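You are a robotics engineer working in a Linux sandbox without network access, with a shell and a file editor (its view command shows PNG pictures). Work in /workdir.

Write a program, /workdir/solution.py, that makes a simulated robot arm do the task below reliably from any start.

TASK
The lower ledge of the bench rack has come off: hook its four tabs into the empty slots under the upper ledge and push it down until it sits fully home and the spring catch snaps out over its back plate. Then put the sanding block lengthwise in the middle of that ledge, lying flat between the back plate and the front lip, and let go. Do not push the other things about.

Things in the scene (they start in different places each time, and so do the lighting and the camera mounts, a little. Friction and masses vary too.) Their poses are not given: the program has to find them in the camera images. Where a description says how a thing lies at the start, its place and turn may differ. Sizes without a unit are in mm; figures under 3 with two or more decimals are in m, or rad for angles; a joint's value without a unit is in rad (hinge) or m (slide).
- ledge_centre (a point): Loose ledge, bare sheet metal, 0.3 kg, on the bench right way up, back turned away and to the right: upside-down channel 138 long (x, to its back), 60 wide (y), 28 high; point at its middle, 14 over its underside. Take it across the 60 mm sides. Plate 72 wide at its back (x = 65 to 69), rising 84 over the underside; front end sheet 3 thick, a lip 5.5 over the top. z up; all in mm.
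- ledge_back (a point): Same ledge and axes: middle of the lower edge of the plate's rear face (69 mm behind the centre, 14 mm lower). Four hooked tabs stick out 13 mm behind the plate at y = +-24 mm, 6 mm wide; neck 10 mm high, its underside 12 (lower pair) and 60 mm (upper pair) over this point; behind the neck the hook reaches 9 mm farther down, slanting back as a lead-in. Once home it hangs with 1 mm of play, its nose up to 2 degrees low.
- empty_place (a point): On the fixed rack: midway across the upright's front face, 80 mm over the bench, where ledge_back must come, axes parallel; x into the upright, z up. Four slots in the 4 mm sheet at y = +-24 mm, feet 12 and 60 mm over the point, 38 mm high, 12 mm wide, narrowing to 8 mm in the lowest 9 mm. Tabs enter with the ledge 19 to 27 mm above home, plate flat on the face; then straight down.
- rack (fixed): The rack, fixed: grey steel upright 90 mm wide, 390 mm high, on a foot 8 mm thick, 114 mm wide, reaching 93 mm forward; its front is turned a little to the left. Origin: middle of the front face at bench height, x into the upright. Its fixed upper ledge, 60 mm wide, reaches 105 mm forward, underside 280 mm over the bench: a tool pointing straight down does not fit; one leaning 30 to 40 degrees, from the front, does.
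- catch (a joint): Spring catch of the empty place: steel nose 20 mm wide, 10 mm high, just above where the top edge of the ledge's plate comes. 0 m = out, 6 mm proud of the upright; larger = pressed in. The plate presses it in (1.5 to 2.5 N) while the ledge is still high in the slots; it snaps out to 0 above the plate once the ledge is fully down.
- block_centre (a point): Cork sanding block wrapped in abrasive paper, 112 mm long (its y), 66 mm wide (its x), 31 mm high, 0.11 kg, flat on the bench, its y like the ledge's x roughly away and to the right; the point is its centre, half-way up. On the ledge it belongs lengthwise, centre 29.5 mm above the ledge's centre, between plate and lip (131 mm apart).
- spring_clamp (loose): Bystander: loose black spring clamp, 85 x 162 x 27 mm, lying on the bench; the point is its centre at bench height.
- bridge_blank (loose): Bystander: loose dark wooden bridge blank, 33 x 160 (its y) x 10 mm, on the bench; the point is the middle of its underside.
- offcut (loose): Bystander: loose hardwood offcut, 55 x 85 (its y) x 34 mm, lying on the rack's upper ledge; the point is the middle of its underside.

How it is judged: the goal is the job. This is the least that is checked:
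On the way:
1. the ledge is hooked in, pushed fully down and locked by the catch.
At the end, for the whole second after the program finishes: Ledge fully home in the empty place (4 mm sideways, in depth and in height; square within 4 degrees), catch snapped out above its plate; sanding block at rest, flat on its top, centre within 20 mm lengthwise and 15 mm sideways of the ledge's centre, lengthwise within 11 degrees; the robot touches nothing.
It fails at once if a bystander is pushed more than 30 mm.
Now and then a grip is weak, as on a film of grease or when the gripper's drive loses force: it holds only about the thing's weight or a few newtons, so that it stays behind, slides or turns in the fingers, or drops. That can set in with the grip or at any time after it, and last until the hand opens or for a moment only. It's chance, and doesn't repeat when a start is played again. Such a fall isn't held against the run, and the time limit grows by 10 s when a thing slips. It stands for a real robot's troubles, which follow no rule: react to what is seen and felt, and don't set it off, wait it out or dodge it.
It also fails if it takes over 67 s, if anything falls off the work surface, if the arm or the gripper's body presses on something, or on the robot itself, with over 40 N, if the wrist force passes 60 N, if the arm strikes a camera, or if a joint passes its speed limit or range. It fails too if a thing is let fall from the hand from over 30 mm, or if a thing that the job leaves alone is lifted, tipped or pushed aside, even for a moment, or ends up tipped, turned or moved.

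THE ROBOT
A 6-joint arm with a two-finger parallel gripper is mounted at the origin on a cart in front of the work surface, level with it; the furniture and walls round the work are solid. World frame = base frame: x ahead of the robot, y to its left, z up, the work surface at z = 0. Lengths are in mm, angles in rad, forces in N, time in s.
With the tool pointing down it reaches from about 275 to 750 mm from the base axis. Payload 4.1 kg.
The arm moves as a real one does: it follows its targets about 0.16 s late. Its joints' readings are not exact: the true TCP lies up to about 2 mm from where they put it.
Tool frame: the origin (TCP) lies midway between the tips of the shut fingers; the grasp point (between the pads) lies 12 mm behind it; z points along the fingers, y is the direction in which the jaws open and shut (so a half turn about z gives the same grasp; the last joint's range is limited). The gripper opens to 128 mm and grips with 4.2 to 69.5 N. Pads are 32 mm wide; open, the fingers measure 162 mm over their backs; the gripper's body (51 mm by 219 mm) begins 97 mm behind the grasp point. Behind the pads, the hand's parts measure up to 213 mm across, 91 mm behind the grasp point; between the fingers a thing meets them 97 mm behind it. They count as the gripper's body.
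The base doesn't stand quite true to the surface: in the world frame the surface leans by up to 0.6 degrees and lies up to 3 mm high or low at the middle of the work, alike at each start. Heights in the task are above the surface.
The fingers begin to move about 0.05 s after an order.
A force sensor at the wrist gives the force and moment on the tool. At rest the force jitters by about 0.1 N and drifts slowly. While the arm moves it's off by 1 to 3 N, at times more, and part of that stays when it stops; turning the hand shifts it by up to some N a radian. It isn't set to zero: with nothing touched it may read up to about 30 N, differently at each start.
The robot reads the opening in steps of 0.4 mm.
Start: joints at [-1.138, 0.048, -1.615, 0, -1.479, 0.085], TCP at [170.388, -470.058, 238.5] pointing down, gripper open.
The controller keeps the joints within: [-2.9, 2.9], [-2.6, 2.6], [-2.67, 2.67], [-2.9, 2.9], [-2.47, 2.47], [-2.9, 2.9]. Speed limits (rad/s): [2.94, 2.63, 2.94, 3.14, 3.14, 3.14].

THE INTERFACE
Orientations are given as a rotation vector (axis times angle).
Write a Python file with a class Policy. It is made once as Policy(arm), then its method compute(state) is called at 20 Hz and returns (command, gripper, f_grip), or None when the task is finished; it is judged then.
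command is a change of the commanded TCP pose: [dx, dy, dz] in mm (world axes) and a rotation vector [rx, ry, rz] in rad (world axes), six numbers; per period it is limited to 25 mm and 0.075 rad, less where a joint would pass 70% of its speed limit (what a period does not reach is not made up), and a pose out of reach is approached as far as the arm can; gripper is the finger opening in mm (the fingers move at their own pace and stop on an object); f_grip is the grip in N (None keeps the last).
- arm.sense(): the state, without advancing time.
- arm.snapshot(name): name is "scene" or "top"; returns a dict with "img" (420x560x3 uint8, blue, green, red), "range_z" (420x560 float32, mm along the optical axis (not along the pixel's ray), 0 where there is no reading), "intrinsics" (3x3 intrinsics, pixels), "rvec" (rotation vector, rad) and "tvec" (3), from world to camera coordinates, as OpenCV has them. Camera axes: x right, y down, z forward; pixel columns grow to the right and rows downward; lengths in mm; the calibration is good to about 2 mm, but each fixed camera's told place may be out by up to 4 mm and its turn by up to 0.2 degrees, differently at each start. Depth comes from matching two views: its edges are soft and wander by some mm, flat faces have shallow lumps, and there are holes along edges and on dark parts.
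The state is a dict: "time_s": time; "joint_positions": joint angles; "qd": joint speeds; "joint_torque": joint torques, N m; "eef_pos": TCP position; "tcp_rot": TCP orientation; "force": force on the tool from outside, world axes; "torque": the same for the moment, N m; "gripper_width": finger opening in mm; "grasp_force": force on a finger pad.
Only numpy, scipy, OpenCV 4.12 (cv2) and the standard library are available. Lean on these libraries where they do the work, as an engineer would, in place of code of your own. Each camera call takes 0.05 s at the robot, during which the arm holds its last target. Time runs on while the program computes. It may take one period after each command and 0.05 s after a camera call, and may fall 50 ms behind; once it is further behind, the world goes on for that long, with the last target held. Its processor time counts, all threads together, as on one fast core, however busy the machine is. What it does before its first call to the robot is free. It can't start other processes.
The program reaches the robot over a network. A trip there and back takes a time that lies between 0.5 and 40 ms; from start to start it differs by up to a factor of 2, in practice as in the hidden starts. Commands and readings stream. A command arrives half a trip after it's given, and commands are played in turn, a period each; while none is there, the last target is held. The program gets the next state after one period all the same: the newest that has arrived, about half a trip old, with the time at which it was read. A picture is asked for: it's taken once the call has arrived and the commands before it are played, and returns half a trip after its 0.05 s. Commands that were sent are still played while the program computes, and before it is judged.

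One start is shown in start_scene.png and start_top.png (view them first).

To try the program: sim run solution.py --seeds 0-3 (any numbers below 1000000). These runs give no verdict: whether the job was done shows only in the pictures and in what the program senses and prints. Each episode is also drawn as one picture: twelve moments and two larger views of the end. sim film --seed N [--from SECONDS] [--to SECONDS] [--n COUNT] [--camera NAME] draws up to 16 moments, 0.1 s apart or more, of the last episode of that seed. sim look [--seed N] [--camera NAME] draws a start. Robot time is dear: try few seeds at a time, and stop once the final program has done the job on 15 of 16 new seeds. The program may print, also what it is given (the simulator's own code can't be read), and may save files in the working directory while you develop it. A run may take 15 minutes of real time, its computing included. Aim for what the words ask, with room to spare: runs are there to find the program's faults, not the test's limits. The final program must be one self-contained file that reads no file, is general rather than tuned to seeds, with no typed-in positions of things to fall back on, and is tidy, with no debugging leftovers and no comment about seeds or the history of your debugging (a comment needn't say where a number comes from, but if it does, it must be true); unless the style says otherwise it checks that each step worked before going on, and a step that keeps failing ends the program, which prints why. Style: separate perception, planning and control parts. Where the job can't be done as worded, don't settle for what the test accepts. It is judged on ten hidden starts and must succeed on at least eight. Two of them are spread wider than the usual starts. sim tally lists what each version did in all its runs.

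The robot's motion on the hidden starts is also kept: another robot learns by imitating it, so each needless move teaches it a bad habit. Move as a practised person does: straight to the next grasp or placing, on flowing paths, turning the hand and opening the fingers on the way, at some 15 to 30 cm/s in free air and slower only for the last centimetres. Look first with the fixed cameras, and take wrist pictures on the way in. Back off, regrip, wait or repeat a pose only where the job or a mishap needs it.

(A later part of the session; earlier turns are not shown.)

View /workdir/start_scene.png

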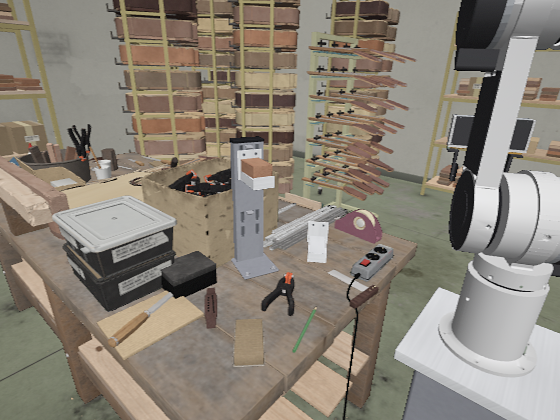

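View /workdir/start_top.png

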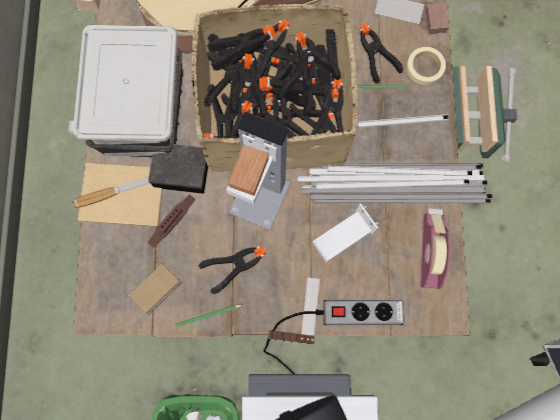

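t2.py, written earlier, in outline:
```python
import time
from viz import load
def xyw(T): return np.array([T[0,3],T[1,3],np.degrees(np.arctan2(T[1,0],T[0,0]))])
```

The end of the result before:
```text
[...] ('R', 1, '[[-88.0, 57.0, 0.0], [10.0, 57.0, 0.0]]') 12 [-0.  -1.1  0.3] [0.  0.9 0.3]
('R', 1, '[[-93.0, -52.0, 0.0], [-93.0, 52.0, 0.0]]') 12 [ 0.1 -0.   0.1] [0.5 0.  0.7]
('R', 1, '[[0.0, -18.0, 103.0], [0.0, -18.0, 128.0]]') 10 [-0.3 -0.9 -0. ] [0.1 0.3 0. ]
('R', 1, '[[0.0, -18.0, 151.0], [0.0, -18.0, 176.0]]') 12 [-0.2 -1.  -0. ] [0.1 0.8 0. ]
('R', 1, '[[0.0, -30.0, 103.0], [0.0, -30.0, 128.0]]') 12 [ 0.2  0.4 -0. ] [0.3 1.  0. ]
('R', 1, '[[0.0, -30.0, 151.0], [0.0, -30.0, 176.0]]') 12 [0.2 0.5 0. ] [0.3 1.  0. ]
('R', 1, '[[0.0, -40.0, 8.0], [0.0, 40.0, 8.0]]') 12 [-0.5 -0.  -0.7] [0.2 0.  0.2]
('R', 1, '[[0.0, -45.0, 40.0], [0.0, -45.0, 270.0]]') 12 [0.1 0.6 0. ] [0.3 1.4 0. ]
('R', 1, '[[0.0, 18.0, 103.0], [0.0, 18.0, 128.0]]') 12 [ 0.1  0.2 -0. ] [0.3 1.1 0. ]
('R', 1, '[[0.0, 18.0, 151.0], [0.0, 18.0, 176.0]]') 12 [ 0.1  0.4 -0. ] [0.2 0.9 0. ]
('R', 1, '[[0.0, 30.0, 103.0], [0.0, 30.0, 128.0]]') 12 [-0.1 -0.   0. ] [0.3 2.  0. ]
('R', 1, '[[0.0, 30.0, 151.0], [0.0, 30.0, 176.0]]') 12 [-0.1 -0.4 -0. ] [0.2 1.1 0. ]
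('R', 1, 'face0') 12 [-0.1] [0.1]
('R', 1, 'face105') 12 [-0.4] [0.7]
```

```bash
cd /workdir; cat > src/x_exp.py <<'E'

import pickle
PERIOD=0.05
LEAN=np.radians(38)
def grip_pose(x,z):
    return pose((x,0,z),(0,-LEAN,0))@pose(rotvec=(np.pi,0,0))@shift(z=12)

def timed_path(controls, speed=260.0, end_speed=60.0, accel=700.0):
    turns=[Rotation.from_matrix(T[:3,:3]@controls[0][:3,:3].T).as_rotvec() for T in controls]
    nodes=np.column_stack([[T[:3,3] for T in controls],220*np.array(turns)])
    k=min(3,len(nodes)-1)
    knots=np.r_[np.zeros(k),np.linspace(0,1,len(nodes)-k+1),np.ones(k)]
    curve=BSpline(knots,nodes,k)(np.linspace(0,1,300))
    ds=np.linalg.norm(np.diff(curve,axis=0),axis=1)+1e-9;s=np.r_[0,np.cumsum(ds)]
    v=np.minimum(speed,end_speed+4*(s[-1]-s));v[0]=v[-1]=0
    for i in range(1,300):v[i]=min(v[i],np.sqrt(v[i-1]**2+2*accel*ds[i-1]))
    for i in range(298,-1,-1):v[i]=min(v[i],np.sqrt(v[i+1]**2+2*accel*ds[i]))
    t=np.r_[0,np.cumsum(2*ds/(v[1:]+v[:-1]))]
    n=int(np.ceil(t[-1]/PERIOD));tt=np.linspace(0,t[-1],n+1)[1:]
    out=np.column_stack([np.interp(tt,t,c) for c in curve.T]);R0=controls[0].copy();R0[:3,3]=0
    return [pose(o[:3],o[3:]/220)@R0 for o in out]

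class Policy:
    def __init__(s,arm):
        s.arm=arm;s.g=s.run();s.log=[];s.snaps={};s.open=128;s.f=60
    def compute(s,st):
        s.st=st;s.tcp=pose(st['eef_pos'],st['tcp_rot'])
        r=next(s.g,None)
        s.log.append((st,s.cmd.copy(),s.open))
        if r is None:pickle.dump((s.log,s.snaps,s.info),open('exp.pkl','wb'))
        return r
    def to(s,T):
        d=np.r_[T[:3,3]-s.cmd[:3,3],rotvec_of(T@inv(s.cmd))];s.cmd=T
        yield d,s.open,s.f
    def go(s,*c,**k):
        for T in timed_path([s.cmd,*c],**k):yield from s.to(T)
    def wait(s,n):
        for i in range(n):yield from s.to(s.cmd)
    def snap(s,n):
        s.snaps[n]=dict(st=s.st,top=s.arm.snapshot('top'),scene=s.arm.snapshot('scene'));print(n,s.st['time_s'],offset(s.cmd,s.tcp),s.st['gripper_width'],s.st['grasp_force'],s.st['joint_positions'].round(2));return s.snaps[n]
    def run(s):
        s.cmd=s.tcp
        d=s.snap('start')
        V=[View(d[n],np.eye(4)) for n in('top','scene')]
        pl=[bench_plane(v) for v in V];B=plane_frame(np.mean(pl,0))
        C=[B@inv(plane_frame(p)) for p in pl]
        V=[View(d[n],c) for n,c in zip(('top','scene'),C)]
        r0=rough_rack(*V,B);l0=BenchMap(V[0],B).rough_ledge()[0]@shift(x=71)
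        L=[fit([v],LEDGE,l0,ON_BENCH) for v in V];dd=(L[1]-L[0])[:3,3]
        C=[moved(C[0],dd/2),moved(C[1],-dd/2)]
        V=[View(d[n],c) for n,c in zip(('top','scene'),C)]
        rack=fit(V,RACK,fit(V[1:],RACK,r0,ON_BENCH),ON_BENCH,(1.5,1.5));L=fit(V,LEDGE,l0,ON_BENCH)
        G=grip_pose(-52,26);s.info=dict(C=C,rack=rack,L=L,G=G,B=B)
        g=L@G;s.open=84
        mid=moved(g,(0,0,130));mid[:2,3]=(480,-170)
        yield from s.go(mid,moved(g,(0,0,130)),moved(g,(0,0,60)),g)
        yield from s.wait(6);s.snap('pre');s.open=40
        yield from s.wait(14);s.snap('grip')
        so=rack@shift(-35,0,103)@G
        yield from s.go(moved(g,(0,0,70)),rack@shift(-80,0,103)@G,so)
        yield from s.wait(8);d=s.snap('standoff')
        v=View(d['scene'],C[1]);p=s.tcp@inv(G);m=fit([v],LEDGE,p,(5,5,3,.003,.003,.003));e=offset(p,m);print(e)
        G=shift(0,-e[0][1],0)@G;s.info['G2']=G
        yield from s.go(rack@shift(-18,0,103)@G);yield from s.wait(4)
        f0=s.st['force'];x=-18
        while x<8 and (rack[:3,0]@(s.st['force']-f0))>-10:
            x+=.3;yield from s.to(rack@shift(x,0,103)@G)
        yield from s.wait(8);s.snap('in');z=103
        x-=.5
        while x>-8 and z>72 and (rack[:3,2]@(s.st['force']-f0))<14 and np.linalg.norm(s.st['force']-f0)<30:
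            z-=.4;yield from s.to(rack@shift(x,0,z)@G)
        yield from s.wait(8);s.snap('down');s.open=90
        yield from s.wait(14);s.snap('open')
        yield from s.go(s.cmd@shift(z=-60),moved(s.cmd@shift(z=-60),(-100,-200,0)))
        yield from s.wait(6);s.snap('end')
E
cat src/a_head.py src/b_perc.py src/x_exp.py > exp.py; sim run exp.py --seeds 0 --film; ls pics
```

```text
seed 0: ran (18.76 s, 0.17 s of it while the program computed)
  peaks (forces smoothed over 0.04 s; joint_speed as a share of its limit): {'wrist_N': 38.46, 'joint_speed': 0.34}
  printed:
    start 0.0 (array([5.68434189e-14, 1.61459388e-14, 2.84217094e-14]), array([ 4.23631098e-21, -1.28567313e-20,  4.57500399e-18])) 128.39000000000001 0.0 [-1.14  0.05 -1.61  0.   -1.48  0.08]
    pre 4.7083 (array([ 0.98550144, -0.24061683, -1.64901161]), array([ 0.00161088, -0.0002447 ,  0.00115615])) 83.99 0.0 [ 1.    0.56 -1.75 -0.71 -1.16  2.26]
    grip 5.5583 (array([ 0.26814526, -0.19364332, -0.29312433]), array([0.00045289, 0.00051821, 0.0001228 ])) 59.94 59.631356803314475 [ 1.    0.56 -1.74 -0.71 -1.15  2.26]
    standoff 7.2083 (array([-1.22701893,  0.01675668,  0.32883335]), array([-1.18027619e-03,  2.43470901e-05, -1.98202509e-03])) 59.94 59.63453492072745 [ 0.79  0.27 -1.9  -0.78 -1.05  1.91]
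    (array([ 0.55831013, -1.49436264, -0.58591251]), array([-0.00154625, -0.00196524, -0.0046895 ]))
    in 11.2 (array([-1.22494461, -0.29245927, -0.53948685]), array([ 0.00070291, -0.00071128, -0.00177293])) 59.94 59.51310005705409 [ 0.73  0.28 -1.88 -0.79 -1.02  1.86]
    down 14.65 (array([ 0.63740855, -1.30789257, -2.08697424]), array([ 0.00179922,  0.00083064, -0.00214508])) 59.94 59.34961311168081 [ 0.73  0.31 -1.89 -0.82 -0.98  1.9 ]
    open 15.5 (array([0.47384166, 0.15546775, 0.06466852]), array([-0.00034758,  0.00079444, -0.0001136 ])) 89.91000000000001 0.0 [ 0.72  0.31 -1.9  -0.82 -0.98  1.9 ]
    end 17.3 (array([-0.02452241, -0.75887244, -0.29521172]), array([ 7.30847647e-05,  4.13930891e-04, -5.98772985e-04])) 89.91000000000001 0.0 [ 0.58 -0.34 -2.43 -0.78 -0.98  1.7 ]
seed 0 drawn, picture: /workdir/pics/film_13_0.png
1 run
a.png
b.png
c.png
film_13_0.png
look_1.png
```

View /workdir/pics/film_13_0.png

```bash
cd /workdir; cat > t4.py <<'E'
from t2 import *
import pickle
np.set_printoptions(precision=2,suppress=True,linewidth=200)
log,S,I=pickle.load(open('exp.pkl','rb'));rack=I['rack'];G=I['G2']
f0=log[0][0]['force'];m0=log[0][0]['torque']
for i,(st,c,o) in enumerate(log):
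    t=st['time_s']
    if abs(t-8.4)<.03:f0=st['force'];m0=st['torque']
    if t>3.5 and (i%2==0 or t<7.2):
        T=pose(st['eef_pos'],st['tcp_rot']);a=offset(rack,T@inv(G));b=offset(rack,c@inv(G))
        print('%.2f'%t,b[0],a[0],np.degrees(a[1]),(st['force']-f0)@rack[:3,:3],(st['torque']-m0)@rack[:3,:3],'%.1f %.0f'%(st['gripper_width'],st['grasp_force']))
ims=[]
for n in('grip','standoff','down','end'):
    T=pose(S[n]['st']['eef_pos'],S[n]['st']['tcp_rot'])@inv(G) if n!='end' else rack@shift(z=80)
    ims.append(np.vstack([draw(View(S[n][c],C),LEDGE,T,half=45,sc=5) for c,C in zip(('top','scene'),I['C'])]))
cv2.imwrite('pics/a.png',np.hstack(ims))
E
python3 t4.py
```

View /workdir/pics/a.png

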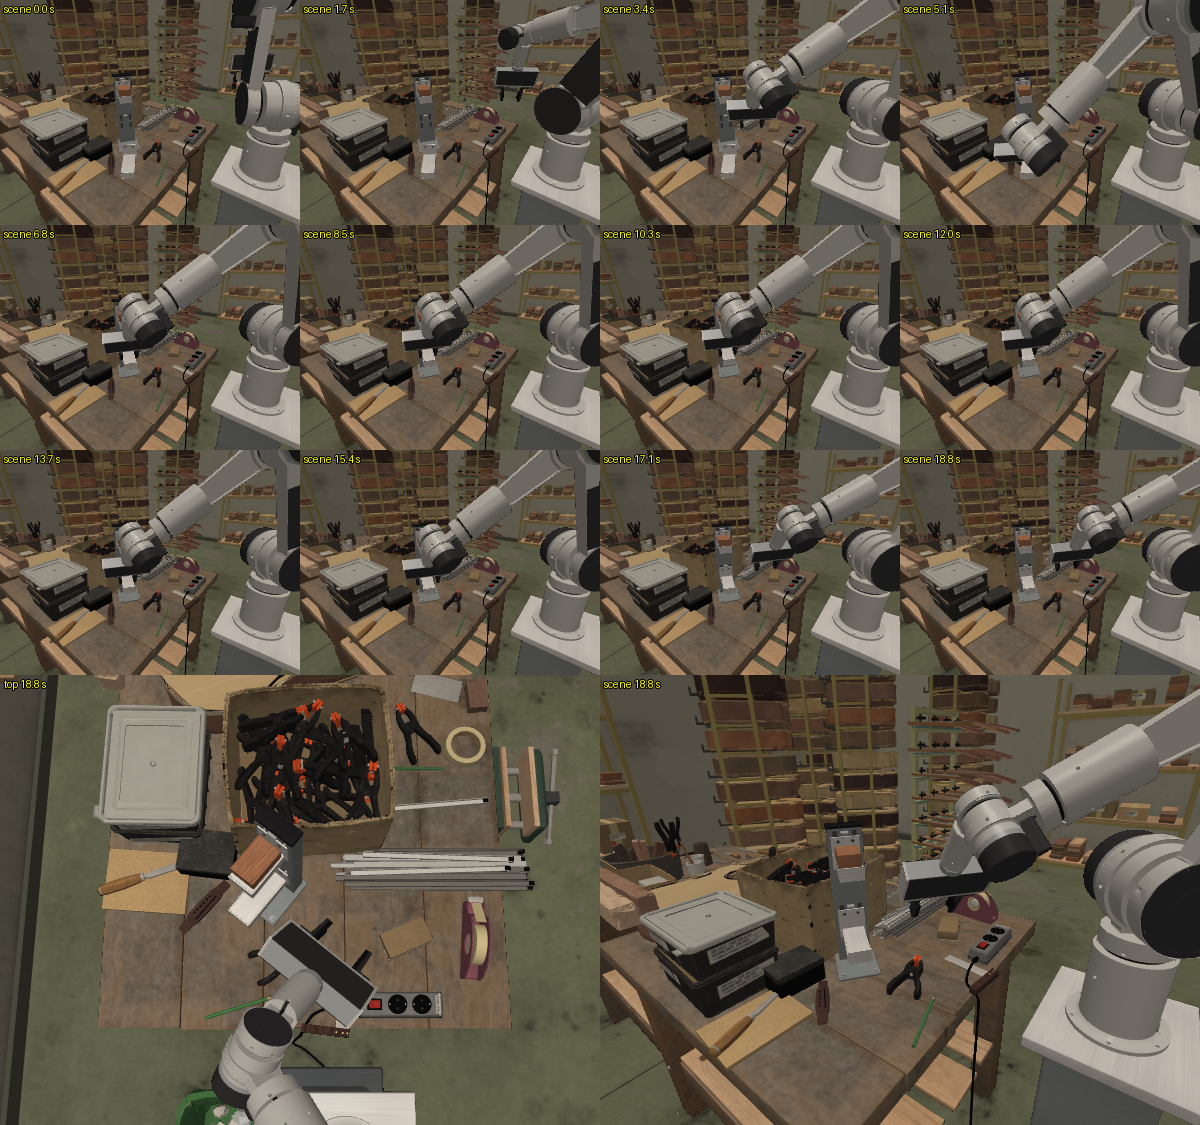

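```text
3.51 [-94.18 -61.1  109.59] [ -59.92 -108.44  118.96] [ 0.13  0.01 -9.92] [ 0.27  0.66 -1.47] [-0.02  1.21  0.28] 84.0 0
3.56 [-101.72  -50.97  106.7 ] [-67.37 -97.96 117.44] [ 0.13 -0.02 -9.9 ] [ 1.55 -0.99 -1.07] [-0.02  1.2   0.28] 84.0 0
3.61 [-109.17  -40.95  103.25] [-74.9  -87.53 115.78] [ 0.14 -0.04 -9.9 ] [-0.58  0.07 -2.31] [-0.03  1.22  0.27] 84.0 0
3.66 [-116.5  -31.1   99.1] [-82.48 -77.09 113.9 ] [ 0.16 -0.04 -9.89] [-0.43 -1.11 -1.13] [-0.02  1.19  0.28] 84.0 0
3.71 [-123.62  -21.56   94.  ] [-90.06 -66.76 111.72] [ 0.18 -0.05 -9.89] [ 0.48 -1.13 -0.12] [-0.02  1.19  0.28] 84.0 0
3.76 [-130.36  -12.53   87.62] [-97.61 -56.45 109.16] [ 0.2  -0.05 -9.89] [ 0.55 -0.02  0.66] [-0.02  1.19  0.28] 84.0 0
3.81 [-136.44   -4.41   79.59] [-105.08  -46.22  106.07] [ 0.23 -0.05 -9.89] [ 0.56 -0.06 -0.68] [-0.02  1.2   0.28] 84.0 0
3.86 [-141.43    2.22   69.67] [-112.5   -36.11  102.35] [ 0.26 -0.04 -9.89] [ 0.04  0.18 -0.22] [-0.02  1.19  0.29] 84.0 0
3.91 [-144.95    6.86   58.13] [-119.73  -26.18   97.76] [ 0.29 -0.03 -9.88] [ 0.31  0.59 -0.55] [-0.02  1.19  0.29] 84.0 0
3.96 [-146.99    9.49   46.15] [-126.62  -16.58   92.04] [ 0.34 -0.02 -9.87] [-1.21  0.53 -0.05] [-0.    1.19  0.3 ] 84.0 0
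4.01 [-147.95   10.68   35.51] [-132.89   -7.91   85.02] [ 0.37 -0.04 -9.88] [-1.16  0.93  0.34] [0.   1.19 0.3 ] 84.0 0
4.06 [-148.36   11.15   26.52] [-138.34   -0.33   76.29] [ 0.4  -0.04 -9.87] [-0.17  0.48  2.02] [0.03 1.18 0.34] 84.0 0
4.11 [-148.53   11.3    19.12] [-142.96    5.54   65.56] [ 0.41  0.01 -9.88] [-0.09  1.16  0.76] [0.06 1.22 0.35] 84.0 0
4.16 [-148.6    11.33   13.06] [-146.22    8.99   53.86] [ 0.32  0.04 -9.89] [ 0.65 -0.67 -1.05] [0.07 1.27 0.34] 84.0 0
4.21 [-148.62   11.32    8.1 ] [-147.98   10.31   42.4 ] [ 0.15  0.01 -9.89] [ 0.4   1.05 -0.44] [0.05 1.28 0.33] 84.0 0
4.26 [-148.63   11.29    4.06] [-148.81   10.1    31.93] [-0.04 -0.03 -9.92] [ 0.41 -0.6  -0.73] [0.   1.29 0.28] 84.0 0
4.31 [-148.63   11.27    1.59] [-149.16    9.56   23.17] [-0.16 -0.05 -9.95] [-0.38 -0.17 -2.09] [-0.01  1.29  0.28] 84.0 0
4.36 [-148.63   11.26    0.57] [-149.2     9.3    16.32] [-0.2  -0.08 -9.97] [-0.28 -0.6  -2.16] [-0.01  1.28  0.27] 84.0 0
4.41 [-148.63   11.26    0.57] [-149.24    9.53   11.17] [-0.16 -0.09 -9.97] [-1.17 -0.13 -1.21] [-0.02  1.26  0.28] 84.0 0
4.46 [-148.63   11.26    0.57] [-149.29   10.02    7.41] [-0.08 -0.09 -9.97] [ 0.06  0.34 -1.46] [-0.01  1.24  0.27] 84.0 0
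4.51 [-148.63   11.26    0.57] [-149.24   10.56    4.9 ] [-0.01 -0.08 -9.97] [-0.02 -0.05 -1.07] [0.   1.24 0.28] 84.0 0
4.56 [-148.63   11.26    0.57] [-149.13   10.84    3.37] [ 0.04 -0.08 -9.99] [-0.27  0.39 -1.15] [-0.    1.24  0.28] 84.0 0
4.61 [-148.63   11.26    0.57] [-149.     10.99    2.63] [  0.08  -0.08 -10.01] [-0.34 -0.22 -0.69] [-0.01  1.23  0.27] 84.0 0
4.66 [-148.63   11.26    0.57] [-148.88   11.25    2.41] [  0.12  -0.07 -10.02] [-0.13 -0.47 -0.61] [-0.02  1.23  0.28] 84.0 0
4.71 [-148.63   11.26    0.57] [-148.83   11.58    2.47] [  0.17  -0.07 -10.03] [-0.24 -0.42 -0.25] [-0.01  1.21  0.27] 84.0 0
4.91 [-148.63   11.26    0.57] [-148.73   11.98    2.07] [  0.19  -0.07 -10.04] [-0.   -0.13 -0.57] [-0.02  1.21  0.28] 84.0 0
4.96 [-148.63   11.26    0.57] [-148.68   11.77    1.71] [  0.16  -0.07 -10.04] [-0.34 -0.24 -0.58] [-0.01  1.22  0.28] 82.5 0
5.01 [-148.63   11.26    0.57] [-148.68   11.53    1.35] [  0.12  -0.08 -10.04] [-0.09 -0.35 -0.72] [-0.03  1.22  0.27] 75.5 0
5.06 [-148.63   11.26    0.57] [-148.64   11.41    1.14] [  0.09  -0.09 -10.04] [-0.1  -0.37 -0.78] [-0.01  1.21  0.28] 66.2 0
5.11 [-148.63   11.26    0.57] [-148.62   11.41    0.98] [  0.08  -0.09 -10.03] [-1.73 -0.17  3.3 ] [-0.05  0.94  0.32] 59.9 60
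5.16 [-148.63   11.26    0.57] [-148.54   11.44    1.  ] [  0.08  -0.1  -10.03] [-1.08 -1.55  2.34] [-0.27  0.96  0.13] 59.9 60
5.21 [-148.63   11.26    0.57] [-148.55   11.45    0.98] [  0.08  -0.1  -10.02] [-0.73 -1.43  2.18] [-0.27  0.94  0.13] 59.9 60
5.26 [-148.63   11.26    0.57] [-148.55   11.44    0.97] [  0.08  -0.1  -10.03] [-0.74 -1.46  2.3 ] [-0.26  0.93  0.14] 59.9 60
5.31 [-148.63   11.26    0.57] [-148.54   11.44    0.98] [  0.08  -0.1  -10.03] [-0.73 -1.48  2.12] [-0.27  0.94  0.13] 59.9 60
5.36 [-148.63   11.26    0.57] [-148.55   11.45    0.99] [  0.08  -0.1  -10.03] [-0.76 -1.44  2.39] [-0.27  0.93  0.14] 59.9 60
5.41 [-148.63   11.26    0.57] [-148.56   11.43    0.98] [  0.08  -0.1  -10.03] [-0.82 -1.41  2.26] [-0.27  0.94  0.13] 59.9 60
5.46 [-148.63   11.26    0.57] [-148.55   11.45    1.  ] [  0.08  -0.1  -10.03] [-0.69 -1.62  2.23] [-0.27  0.94  0.14] 59.9 60
5.51 [-148.63   11.26    0.57] [-148.56   11.44    0.97] [  0.08  -0.1  -10.03] [-0.88 -1.48  2.6 ] [-0.28  0.92  0.13] 59.9 60
5.56 [-148.63   11.27    1.45] [-148.56   11.46    0.99] [  0.08  -0.1  -10.02] [-1.28 -1.49  3.81] [-0.3   0.84  0.11] 59.9 60
5.76 [-148.58   11.28    3.99] [-148.53   11.49    0.99] [  0.08  -0.11 -10.02] [-1.33 -1.51  4.08] [-0.31  0.82  0.1 ] 59.9 60
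5.81 [-148.34   11.27    8.24] [-148.53   11.48    0.98] [  0.08  -0.11 -10.02] [-1.43 -1.41  4.08] [-0.33  0.81  0.09] 59.9 60
5.86 [-147.71   11.2    14.16] [-148.53   11.48    0.99] [  0.08  -0.11 -10.02] [-1.   -0.45  1.98] [-0.08  1.03  0.24] 59.9 60
5.91 [-146.37   11.01   21.68] [-148.53   11.44    1.17] [ 0.03 -0.1  -9.98] [-0.12 -0.3  -3.78] [0.06 1.63 0.29] 59.9 60
5.96 [-143.91   10.62   30.61] [-148.42   10.87    2.42] [-0.08 -0.12 -9.95] [ 0.03 -0.09 -4.07] [0.05 1.64 0.26] 59.9 60
6.01 [-139.87    9.96   40.69] [-148.15   10.2     5.28] [-0.2  -0.13 -9.92] [-0.63  0.14 -4.08] [0.05 1.68 0.27] 59.9 60
6.06 [-133.95    8.99   51.33] [-147.56   10.03   10.07] [-0.25 -0.14 -9.82] [-0.25  0.17 -4.55] [0.06 1.69 0.27] 59.9 60
6.11 [-126.64    7.82   61.15] [-146.41   10.27   16.81] [-0.24 -0.13 -9.62] [-0.79  0.2  -4.04] [0.06 1.71 0.28] 59.9 60
6.16 [-118.26    6.52   69.92] [-144.43   10.74   25.22] [-0.18 -0.1  -9.28] [-1.48 -0.25 -3.32] [0.08 1.67 0.3 ] 59.9 60
6.21 [-109.02    5.16   77.65] [-141.48   10.92   34.59] [-0.09 -0.02 -8.81] [-1.59 -1.07 -3.22] [0.04 1.7  0.28] 59.9 60
6.26 [-99.03   3.77  84.37] [-136.83   10.98   44.85] [ 0.    0.02 -8.15] [-1.97 -0.86 -2.91] [0.09 1.71 0.34] 59.9 60
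6.31 [-88.42   2.42  90.11] [-130.42   10.23   55.42] [ 0.06  0.01 -7.37] [-1.37 -1.69 -2.72] [-0.03  1.59  0.29] 59.9 60
6.36 [-77.8    1.2   94.67] [-122.86    9.38   65.28] [ 0.16  0.02 -6.47] [-0.82 -0.45 -2.44] [-0.05  1.57  0.29] 59.9 60
6.41 [-68.25   0.25  97.89] [-114.28    8.22   74.18] [ 0.24  0.04 -5.51] [-1.12 -0.31 -2.56] [-0.09  1.56  0.29] 59.9 60
6.46 [-59.99  -0.44 100.05] [-104.79    6.71   82.02] [ 0.3   0.05 -4.52] [-0.68 -0.58 -2.93] [-0.13  1.55  0.28] 59.9 60
6.51 [-53.03  -0.91 101.43] [-94.69   5.02  88.73] [ 0.34  0.05 -3.57] [-1.71 -2.21 -2.83] [-0.17  1.51  0.28] 59.9 60
6.56 [-47.22  -1.21 102.26] [-84.43   3.26  94.3 ] [ 0.38  0.04 -2.73] [-0.5  -3.13 -2.54] [-0.22  1.48  0.27] 59.9 60
6.61 [-42.38  -1.39 102.72] [-74.6    1.54  98.67] [ 0.41  0.03 -2.04] [-0.03 -1.23 -2.45] [-0.26  1.45  0.26] 59.9 60
6.66 [-38.41  -1.47 102.94] [-65.6    0.09 101.9 ] [ 0.42  0.01 -1.5 ] [ 1.56  0.33 -2.38] [-0.27  1.44  0.26] 59.9 60
6.71 [-35.86  -1.49 103.  ] [-57.76  -0.91 104.03] [ 0.42 -0.   -1.08] [ 1.37  0.06 -1.59] [-0.28  1.43  0.26] 59.9 60
6.76 [-35.    -1.49 103.  ] [-51.07  -1.49 105.27] [ 0.4  -0.01 -0.77] [ 0.37 -1.16 -2.15] [-0.3   1.45  0.25] 59.9 60
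6.81 [-35.    -1.49 103.  ] [-45.53  -1.62 105.58] [ 0.35 -0.02 -0.53] [ 1.03 -0.9  -2.73] [-0.28  1.45  0.26] 59.9 60
6.86 [-35.    -1.49 103.  ] [-41.21  -1.61 105.2 ] [ 0.27 -0.02 -0.37] [ 0.87 -0.05 -1.9 ] [-0.24  1.44  0.3 ] 59.9 60
6.91 [-35.    -1.49 103.  ] [-38.22  -1.87 104.28] [ 0.14 -0.02 -0.27] [-0.06 -0.32 -2.2 ] [-0.26  1.45  0.28] 59.9 60
6.96 [-35.    -1.49 103.  ] [-36.54  -2.12 103.22] [ 0.02 -0.01 -0.2 ] [ 0.23 -0.79 -2.89] [-0.27  1.5   0.26] 59.9 60
7.01 [-35.    -1.49 103.  ] [-35.88  -2.25 102.28] [-0.08  0.   -0.13] [ 0.08 -0.61 -3.21] [-0.27  1.53  0.27] 59.9 60
7.06 [-35.    -1.49 103.  ] [-35.79  -2.08 101.79] [-0.14  0.01 -0.05] [-0.29 -0.52 -3.32] [-0.26  1.56  0.27] 59.9 60
7.11 [-35.    -1.49 103.  ] [-35.79  -1.82 101.73] [-0.14  0.01  0.  ] [-0.71 -0.24 -3.01] [-0.25  1.55  0.28] 59.9 60
7.16 [-35.    -1.49 103.  ] [-35.77  -1.63 101.84] [-0.14  0.    0.03] [-0.52 -0.04 -2.72] [-0.26  1.55  0.27] 59.9 60
7.21 [-34.28  -1.43 103.  ] [-35.76  -1.51 101.99] [-0.12 -0.    0.05] [-0.54 -0.26 -3.07] [-0.26  1.55  0.27] 59.9 60
7.45 [-28.54  -0.93 103.  ] [-35.47  -0.98 103.26] [ 0.01 -0.02  0.05] [-0.17 -0.25 -3.15] [-0.27  1.55  0.27] 59.9 60
7.55 [-20.87  -0.25 103.  ] [-34.46  -1.03 103.28] [ 0.   -0.02  0.08] [-0.7   0.1  -3.21] [-0.27  1.6   0.27] 59.9 60
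7.65 [-18.  -0. 103.] [-30.1   -0.75 103.56] [ 0.02 -0.02  0.11] [-1.   -0.83 -3.18] [-0.27  1.59  0.27] 59.9 60
7.75 [-18.  -0. 103.] [-23.04  -0.37 103.81] [ 0.05 -0.04 -0.  ] [-0.33 -0.37 -2.71] [-0.26  1.5   0.28] 59.9 60
7.85 [-18.  -0. 103.] [-18.38  -0.52 103.4 ] [ 0.03 -0.04 -0.13] [ 0.59 -0.01 -2.73] [-0.25  1.47  0.27] 59.9 60
7.95 [-17.4  -0.  103. ] [-17.54  -0.58 102.88] [-0.03 -0.02 -0.11] [-0.25 -0.25 -3.2 ] [-0.27  1.55  0.27] 59.9 60
8.05 [-16.8  -0.  103. ] [-17.57  -0.31 102.86] [-0.03 -0.02 -0.05] [-0.3  -0.03 -3.22] [-0.26  1.55  0.28] 59.9 60
8.15 [-16.2  -0.  103. ] [-17.55  -0.02 102.9 ] [-0.03 -0.02  0.  ] [-0.35 -0.2  -2.93] [-0.25  1.54  0.28] 59.9 60
8.25 [-15.6  -0.  103. ] [-17.37   0.15 102.92] [-0.03 -0.02  0.05] [-0.2  -0.37 -2.81] [-0.26  1.55  0.28] 59.9 60
8.35 [-15.  -0. 103.] [-16.75   0.02 102.96] [-0.03 -0.02  0.04] [-0.26 -0.77 -2.53] [-0.27  1.54  0.28] 59.9 60
8.45 [-14.4  -0.  103. ] [-15.99  -0.23 102.97] [-0.03 -0.02  0.02] [-0.22  0.04 -0.01] [-0.    0.01 -0.01] 59.9 60
8.55 [-13.8  -0.  103. ] [-15.25  -0.26 103.13] [-0.02 -0.02  0.01] [ 0.    0.21 -0.38] [-0.    0.01 -0.  ] 59.9 60
8.65 [-13.2  -0.  103. ] [-14.56  -0.04 103.43] [ 0.02 -0.03  0.  ] [ 0.3  -0.18 -0.54] [-0.01 -0.   -0.  ] 59.9 60
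8.75 [-12.6  -0.  103. ] [-13.92   0.13 103.67] [ 0.05 -0.03  0.  ] [ 0.06  0.43 -0.31] [-0.01 -0.    0.  ] 59.9 60
8.85 [-12.  -0. 103.] [-13.33   0.12 103.64] [ 0.04 -0.03 -0.  ] [-0.23  0.29 -0.49] [ 0.    0.   -0.01] 59.9 60
8.95 [-11.4  -0.  103. ] [-12.73   0.01 103.39] [ 0.02 -0.03 -0.  ] [-0.32 -0.23 -0.38] [-0.01  0.   -0.  ] 59.9 60
9.05 [-10.8  -0.  103. ] [-12.12  -0.08 103.22] [ 0.   -0.02 -0.01] [-0.07 -0.34 -0.37] [-0.02  0.01 -0.01] 59.9 60
9.15 [-10.2  -0.  103. ] [-11.52  -0.07 103.18] [-0.   -0.02 -0.  ] [ 0.01  0.08 -0.26] [-0.    0.01 -0.01] 59.9 60
9.25 [ -9.6   0.  103. ] [-10.91  -0.06 103.2 ] [-0.   -0.02 -0.  ] [-0.08  0.04 -0.09] [-0.  0. -0.] 59.9 60
9.35 [ -9.  -0. 103.] [-10.32  -0.03 103.23] [ 0.   -0.02 -0.  ] [ 0.17  0.33 -0.25] [ 0.    0.   -0.01] 59.9 60
9.45 [ -8.4  -0.  103. ] [ -9.73  -0.05 103.22] [ 0.   -0.02 -0.  ] [-0.06  0.18 -0.24] [-0.    0.   -0.01] 59.9 60
9.55 [ -7.8   0.  103. ] [ -9.14  -0.05 103.19] [-0.   -0.02 -0.  ] [ 0.1   0.21 -0.45] [-0.    0.01 -0.  ] 59.9 60
9.65 [ -7.2  -0.  103. ] [ -8.54  -0.03 103.21] [-0.   -0.02 -0.  ] [ 0.31 -0.11 -0.2 ] [-0. -0. -0.] 59.9 60
9.75 [ -6.6  -0.  103. ] [ -7.92  -0.06 103.19] [-0.   -0.02 -0.  ] [ 0.22 -0.23 -0.36] [-0. -0. -0.] 59.9 60
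9.85 [ -6.  -0. 103.] [ -7.32  -0.05 103.2 ] [-0.   -0.02 -0.  ] [0.21 0.17 0.  ] [-0.   -0.01 -0.01] 59.9 60
9.95 [ -5.4  -0.  103. ] [ -6.82  -0.03 103.11] [ 0.   -0.01 -0.  ] [-1.5  -0.04 -0.02] [-0.01  0.2  -0.01] 59.9 60
10.05 [ -4.8  -0.  103. ] [ -6.27  -0.01 103.12] [-0.   -0.01  0.  ] [-1.82 -0.05 -0.29] [-0.02  0.22 -0.01] 59.9 60
10.15 [ -4.2   0.  103. ] [ -5.66  -0.   103.12] [-0.   -0.01  0.  ] [-1.81  0.44 -0.4 ] [-0.    0.25 -0.  ] 59.9 60
10.25 [ -3.6   0.  103. ] [ -5.03  -0.01 103.12] [-0.   -0.01  0.01] [-2.04  0.06 -0.33] [0.   0.29 0.02] 59.9 60
10.35 [ -3.  -0. 103.] [ -4.4   -0.   103.14] [ 0.   -0.01  0.  ] [-1.65  0.07 -0.64] [0.01 0.31 0.03] 59.9 60
10.45 [ -2.4  -0.  103. ] [ -3.78  -0.02 103.13] [-0.   -0.02  0.  ] [-2.17  0.55 -0.82] [0.02 0.35 0.05] 59.9 60
10.55 [ -1.8  -0.  103. ] [ -3.16  -0.04 103.14] [-0.   -0.02  0.  ] [-2.08  0.59 -0.6 ] [0.03 0.36 0.07] 59.9 60
10.65 [ -1.2   0.  103. ] [ -2.55  -0.03 103.15] [-0.   -0.02  0.  ] [-1.96  0.53 -0.39] [0.03 0.37 0.07] 59.9 60
10.75 [ -0.6  -0.  103. ] [ -2.03  -0.01 103.15] [-0.   -0.01  0.01] [-8.49 -1.12  1.07] [-0.19  1.29  0.  ] 59.9 60
10.85 [ -0.6  -0.  103. ] [ -1.94   0.17 102.96] [-0.02  0.    0.06] [-14.01  -2.29   1.76] [-0.38  2.16 -0.05] 59.9 60
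10.95 [ -0.6  -0.  103. ] [ -1.9    0.31 102.72] [-0.03  0.03  0.09] [-16.98  -2.53   2.39] [-0.44  2.63 -0.  ] 59.9 60
11.05 [ -0.6  -0.  103. ] [ -1.91   0.35 102.62] [-0.03  0.04  0.1 ] [-17.6   -2.77   2.43] [-0.49  2.72 -0.05] 59.9 60
11.15 [ -0.6  -0.  103. ] [ -1.91   0.39 102.65] [-0.03  0.04  0.1 ] [-17.64  -2.93   2.36] [-0.5   2.7  -0.06] 59.9 60
11.40 [ -1.1  -0.  102.2] [ -1.91   0.39 102.65] [-0.03  0.04  0.11] [-17.63  -3.07   2.65] [-0.5   2.69 -0.06] 59.9 60
11.50 [ -1.1  -0.  101.4] [ -1.91   0.37 102.63] [-0.03  0.04  0.1 ] [-17.76  -2.96   2.51] [-0.49  2.68 -0.06] 59.9 60
11.60 [ -1.1  -0.  100.6] [ -1.97   0.59 102.37] [0.01 0.06 0.09] [-13.68  -1.68   2.22] [-0.28  2.    0.06] 59.9 60
11.70 [-1.1 -0.  99.8] [ -1.98   0.84 101.84] [0.04 0.06 0.08] [-12.61  -1.58   2.08] [-0.23  1.86  0.07] 59.9 60
11.80 [-1.1 -0.  99. ] [ -1.97   1.12 101.2 ] [0.07 0.05 0.09] [-12.38  -0.84   2.35] [-0.15  1.8   0.14] 59.9 60
11.90 [-1.1  0.  98.2] [ -1.98   1.28 100.44] [0.07 0.05 0.1 ] [-11.51  -0.42   2.13] [-0.08  1.69  0.21] 59.9 60
12.00 [-1.1 -0.  97.4] [-1.95  1.38 99.72] [0.08 0.04 0.11] [-11.03  -0.34   1.93] [-0.04  1.6   0.23] 59.9 60
12.10 [-1.1 -0.  96.6] [-1.96  1.43 98.95] [0.08 0.04 0.12] [-10.67  -0.28   1.8 ] [-0.03  1.52  0.22] 59.9 60
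12.20 [-1.1 -0.  95.8] [-1.95  1.43 98.16] [0.08 0.03 0.12] [-10.75  -0.16   2.21] [-0.02  1.54  0.25] 59.9 60
12.30 [-1.1 -0.  95. ] [-1.96  1.47 97.36] [0.08 0.04 0.12] [-11.44  -0.09   1.96] [-0.    1.55  0.26] 59.9 60
12.40 [-1.1  0.  94.2] [-1.96  1.49 96.58] [0.09 0.03 0.12] [-11.54  -0.25   2.1 ] [-0.01  1.54  0.26] 59.9 60
12.50 [-1.1 -0.  93.4] [-1.95  1.48 95.76] [0.09 0.04 0.12] [-11.07   0.23   2.22] [0.   1.54 0.26] 59.9 60
12.60 [-1.1 -0.  92.6] [-1.95  1.5  94.96] [0.08 0.03 0.12] [-10.97   0.38   2.35] [0.   1.54 0.27] 59.9 60
12.70 [-1.1 -0.  91.8] [-1.95  1.5  94.17] [0.09 0.04 0.12] [-10.9   -0.13   2.11] [0.   1.54 0.26] 59.9 60
12.80 [-1.1  0.  91. ] [-1.96  1.53 93.39] [0.09 0.03 0.12] [-11.16   0.27   2.16] [0.01 1.54 0.27] 59.9 60
12.90 [-1.1 -0.  90.2] [-1.96  1.51 92.56] [0.09 0.04 0.13] [-10.99   0.03   2.14] [-0.01  1.54  0.26] 59.9 60
13.00 [-1.1 -0.  89.4] [-1.95  1.5  91.77] [0.09 0.03 0.12] [-10.6   -0.19   2.21] [-0.    1.52  0.26] 59.9 60
13.10 [-1.1 -0.  88.6] [-1.95  1.52 90.99] [0.09 0.03 0.12] [-10.93   0.23   2.07] [0.   1.52 0.27] 59.9 60
13.20 [-1.1 -0.  87.8] [-1.95  1.51 90.17] [0.09 0.03 0.12] [-10.97  -0.07   2.44] [-0.01  1.53  0.27] 59.9 60
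13.30 [-1.1  0.  87. ] [-1.95  1.53 89.38] [0.09 0.03 0.13] [-10.68  -0.34   1.82] [-0.01  1.53  0.26] 59.9 60
13.40 [-1.1 -0.  86.2] [-1.95  1.54 88.59] [0.09 0.03 0.13] [-11.17  -0.34   2.17] [-0.01  1.54  0.26] 59.9 60
13.50 [-1.1 -0.  85.4] [-1.95  1.52 87.78] [0.09 0.03 0.12] [-11.39  -0.22   2.08] [0.   1.53 0.26] 59.9 60
13.60 [-1.1 -0.  84.6] [-1.95  1.52 86.97] [0.09 0.03 0.12] [-10.94  -0.19   1.76] [0.   1.53 0.26] 59.9 60
13.70 [-1.1  0.  83.8] [-1.94  1.5  86.14] [0.09 0.03 0.12] [-10.39  -0.12   1.41] [0.01 1.54 0.26] 59.9 60
13.80 [-1.1  0.  83. ] [-1.93  1.45 85.27] [0.08 0.04 0.12] [-10.    -0.22   1.23] [0.02 1.56 0.27] 59.9 60
13.90 [-1.1 -0.  82.2] [-1.96  1.41 84.38] [0.08 0.04 0.12] [-10.04   0.     0.72] [0.03 1.58 0.28] 59.9 60
14.00 [-1.1 -0.  81.4] [-1.94  1.34 83.55] [0.07 0.05 0.12] [-10.95   0.09   1.76] [-0.04  1.57  0.26] 59.9 60
14.10 [-1.1 -0.  80.6] [-1.92  1.36 82.99] [0.05 0.03 0.13] [-18.54  -1.98   8.2 ] [-0.48  1.9   0.17] 59.9 59
14.20 [-1.1 -0.  79.8] [-1.92  1.37 82.59] [0.05 0.03 0.12] [-24.67  -3.93  13.11] [-0.92  2.21  0.03] 59.9 59
14.30 [-1.1 -0.  79.8] [-1.88  1.41 82.23] [0.04 0.   0.14] [-28.71  -6.01  17.52] [-1.27  2.25  0.02] 59.9 59
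14.40 [-1.1 -0.  79.8] [-1.86  1.44 81.96] [ 0.01 -0.03  0.16] [-31.4   -7.95  22.11] [-1.58  2.08 -0.05] 59.9 59
14.50 [-1.1 -0.  79.8] [-1.86  1.45 81.89] [ 0.   -0.05  0.17] [-31.45  -8.34  22.55] [-1.7   1.98 -0.13] 59.9 59
14.60 [-1.1 -0.  79.8] [-1.86  1.45 81.88] [ 0.01 -0.05  0.16] [-31.66  -8.29  22.68] [-1.7   2.02 -0.12] 59.9 59
14.85 [-1.1 -0.  79.8] [-1.85  1.46 81.9 ] [ 0.01 -0.05  0.16] [-31.49  -8.53  22.62] [-1.7   2.02 -0.13] 59.9 59
14.95 [-1.1 -0.  79.8] [-0.98  1.69 81.89] [ 0.13 -0.11  0.08] [-0.45  0.23  1.71] [ 0.01 -0.3   0.02] 68.5 0
15.05 [-1.1 -0.  79.8] [-0.45  0.82 81.23] [ 0.06 -0.11  0.03] [ 0.09 -0.21  2.56] [-0.   -0.36 -0.01] 85.5 0
15.15 [-1.1 -0.  79.8] [-0.4   0.27 80.69] [ 0.01 -0.1   0.01] [-0.48 -0.13  2.25] [-0.01 -0.35 -0.01] 89.5 0
15.25 [-1.1 -0.  79.8] [-0.46  0.06 80.43] [-0.02 -0.09  0.02] [-0.12  0.12  2.53] [-0.   -0.35 -0.  ] 89.9 0
15.35 [-1.1 -0.  79.8] [-0.56 -0.05 80.26] [-0.02 -0.07  0.01] [ 0.12 -0.06  2.38] [-0.   -0.36 -0.01] 89.9 0
15.45 [-1.1 -0.  79.8] [-0.65 -0.11 80.15] [-0.02 -0.05 -0.  ] [-0.02  0.2   2.42] [-0.   -0.35 -0.  ] 89.9 0
15.70 [-3.18 -0.19 82.51] [-0.76 -0.27 79.95] [-0.02 -0.03 -0.02] [0.01 0.08 2.35] [ 0.   -0.35 -0.  ] 89.9 0
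15.80 [-8.75 -3.16 90.52] [-0.86 -0.33 79.86] [-0.02 -0.01 -0.03] [0.12 0.27 2.14] [ 0.01 -0.36  0.  ] 89.9 0
15.90 [-14.53 -14.81 101.35] [-2.22 -1.73 80.88] [-0.14  0.02 -0.13] [0.58 0.71 1.4 ] [ 0.02 -0.35  0.01] 89.9 0
16.00 [-16.97 -36.34 110.81] [-6.8  -4.64 86.5 ] [-0.25  0.03 -0.12] [0.14 0.93 2.19] [ 0.07 -0.33  0.04] 89.9 0
16.10 [-16.17 -61.23 117.12] [-12.57 -12.27  96.7 ] [-0.15  0.01  0.01] [0.27 1.89 2.09] [ 0.11 -0.33  0.08] 89.9 0
16.20 [-13.63 -86.46 121.29] [-16.08 -29.05 107.47] [-0.   -0.01  0.12] [0.07 0.39 1.66] [ 0.06 -0.36  0.04] 89.9 0
16.30 [ -10.06 -111.75  124.17] [-16.88 -52.54 115.79] [ 0.08 -0.02  0.18] [0.53 0.03 2.31] [ 0.02 -0.34  0.02] 89.9 0
16.40 [  -5.8  -137.02  126.16] [-14.88 -78.59 121.53] [ 0.07 -0.05  0.12] [-0.65 -1.54  3.28] [-0.01 -0.36 -0.  ] 89.9 0
16.50 [  -1.05 -162.24  127.5 ] [ -11.59 -104.07  124.88] [ 0.08 -0.04  0.1 ] [-0.06  0.5   2.93] [ 0.01 -0.36  0.01] 89.9 0
16.60 [   3.49 -184.58  128.28] [  -7.5  -129.49  126.86] [ 0.04 -0.03  0.09] [-0.23 -0.44  2.34] [ 0.01 -0.34  0.01] 89.9 0
16.70 [   6.84 -200.35  128.63] [  -2.83 -154.72  128.24] [ 0.01 -0.04  0.09] [-1.23  0.3   2.13] [-0.01 -0.36 -0.01] 89.9 0
16.80 [   9.16 -210.98  128.79] [   1.66 -177.98  129.29] [ 0.06 -0.05  0.02] [0.23 0.19 2.42] [-0.05 -0.36 -0.05] 89.9 0
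16.90 [  10.53 -217.1   128.85] [   5.37 -195.7   130.31] [ 0.18 -0.09 -0.04] [1.01 0.32 2.26] [-0.05 -0.37 -0.05] 89.9 0
17.00 [  10.77 -218.21  128.86] [   8.13 -207.63  130.93] [ 0.26 -0.11 -0.06] [ 0.3  -0.6   2.38] [-0.05 -0.37 -0.05] 89.9 0
17.10 [  10.77 -218.21  128.86] [   9.86 -214.63  130.87] [ 0.26 -0.11 -0.07] [0.42 0.   2.78] [-0.06 -0.37 -0.04] 89.9 0
17.20 [  10.77 -218.21  128.86] [  10.58 -217.    130.25] [ 0.16 -0.08 -0.03] [ 0.31 -0.13  1.98] [-0.02 -0.35 -0.01] 89.9 0
17.30 [  10.77 -218.21  128.86] [  10.58 -217.43  129.09] [-0.02 -0.02  0.03] [-0.21  0.05  2.02] [ 0.01 -0.34  0.  ] 89.9 0
```

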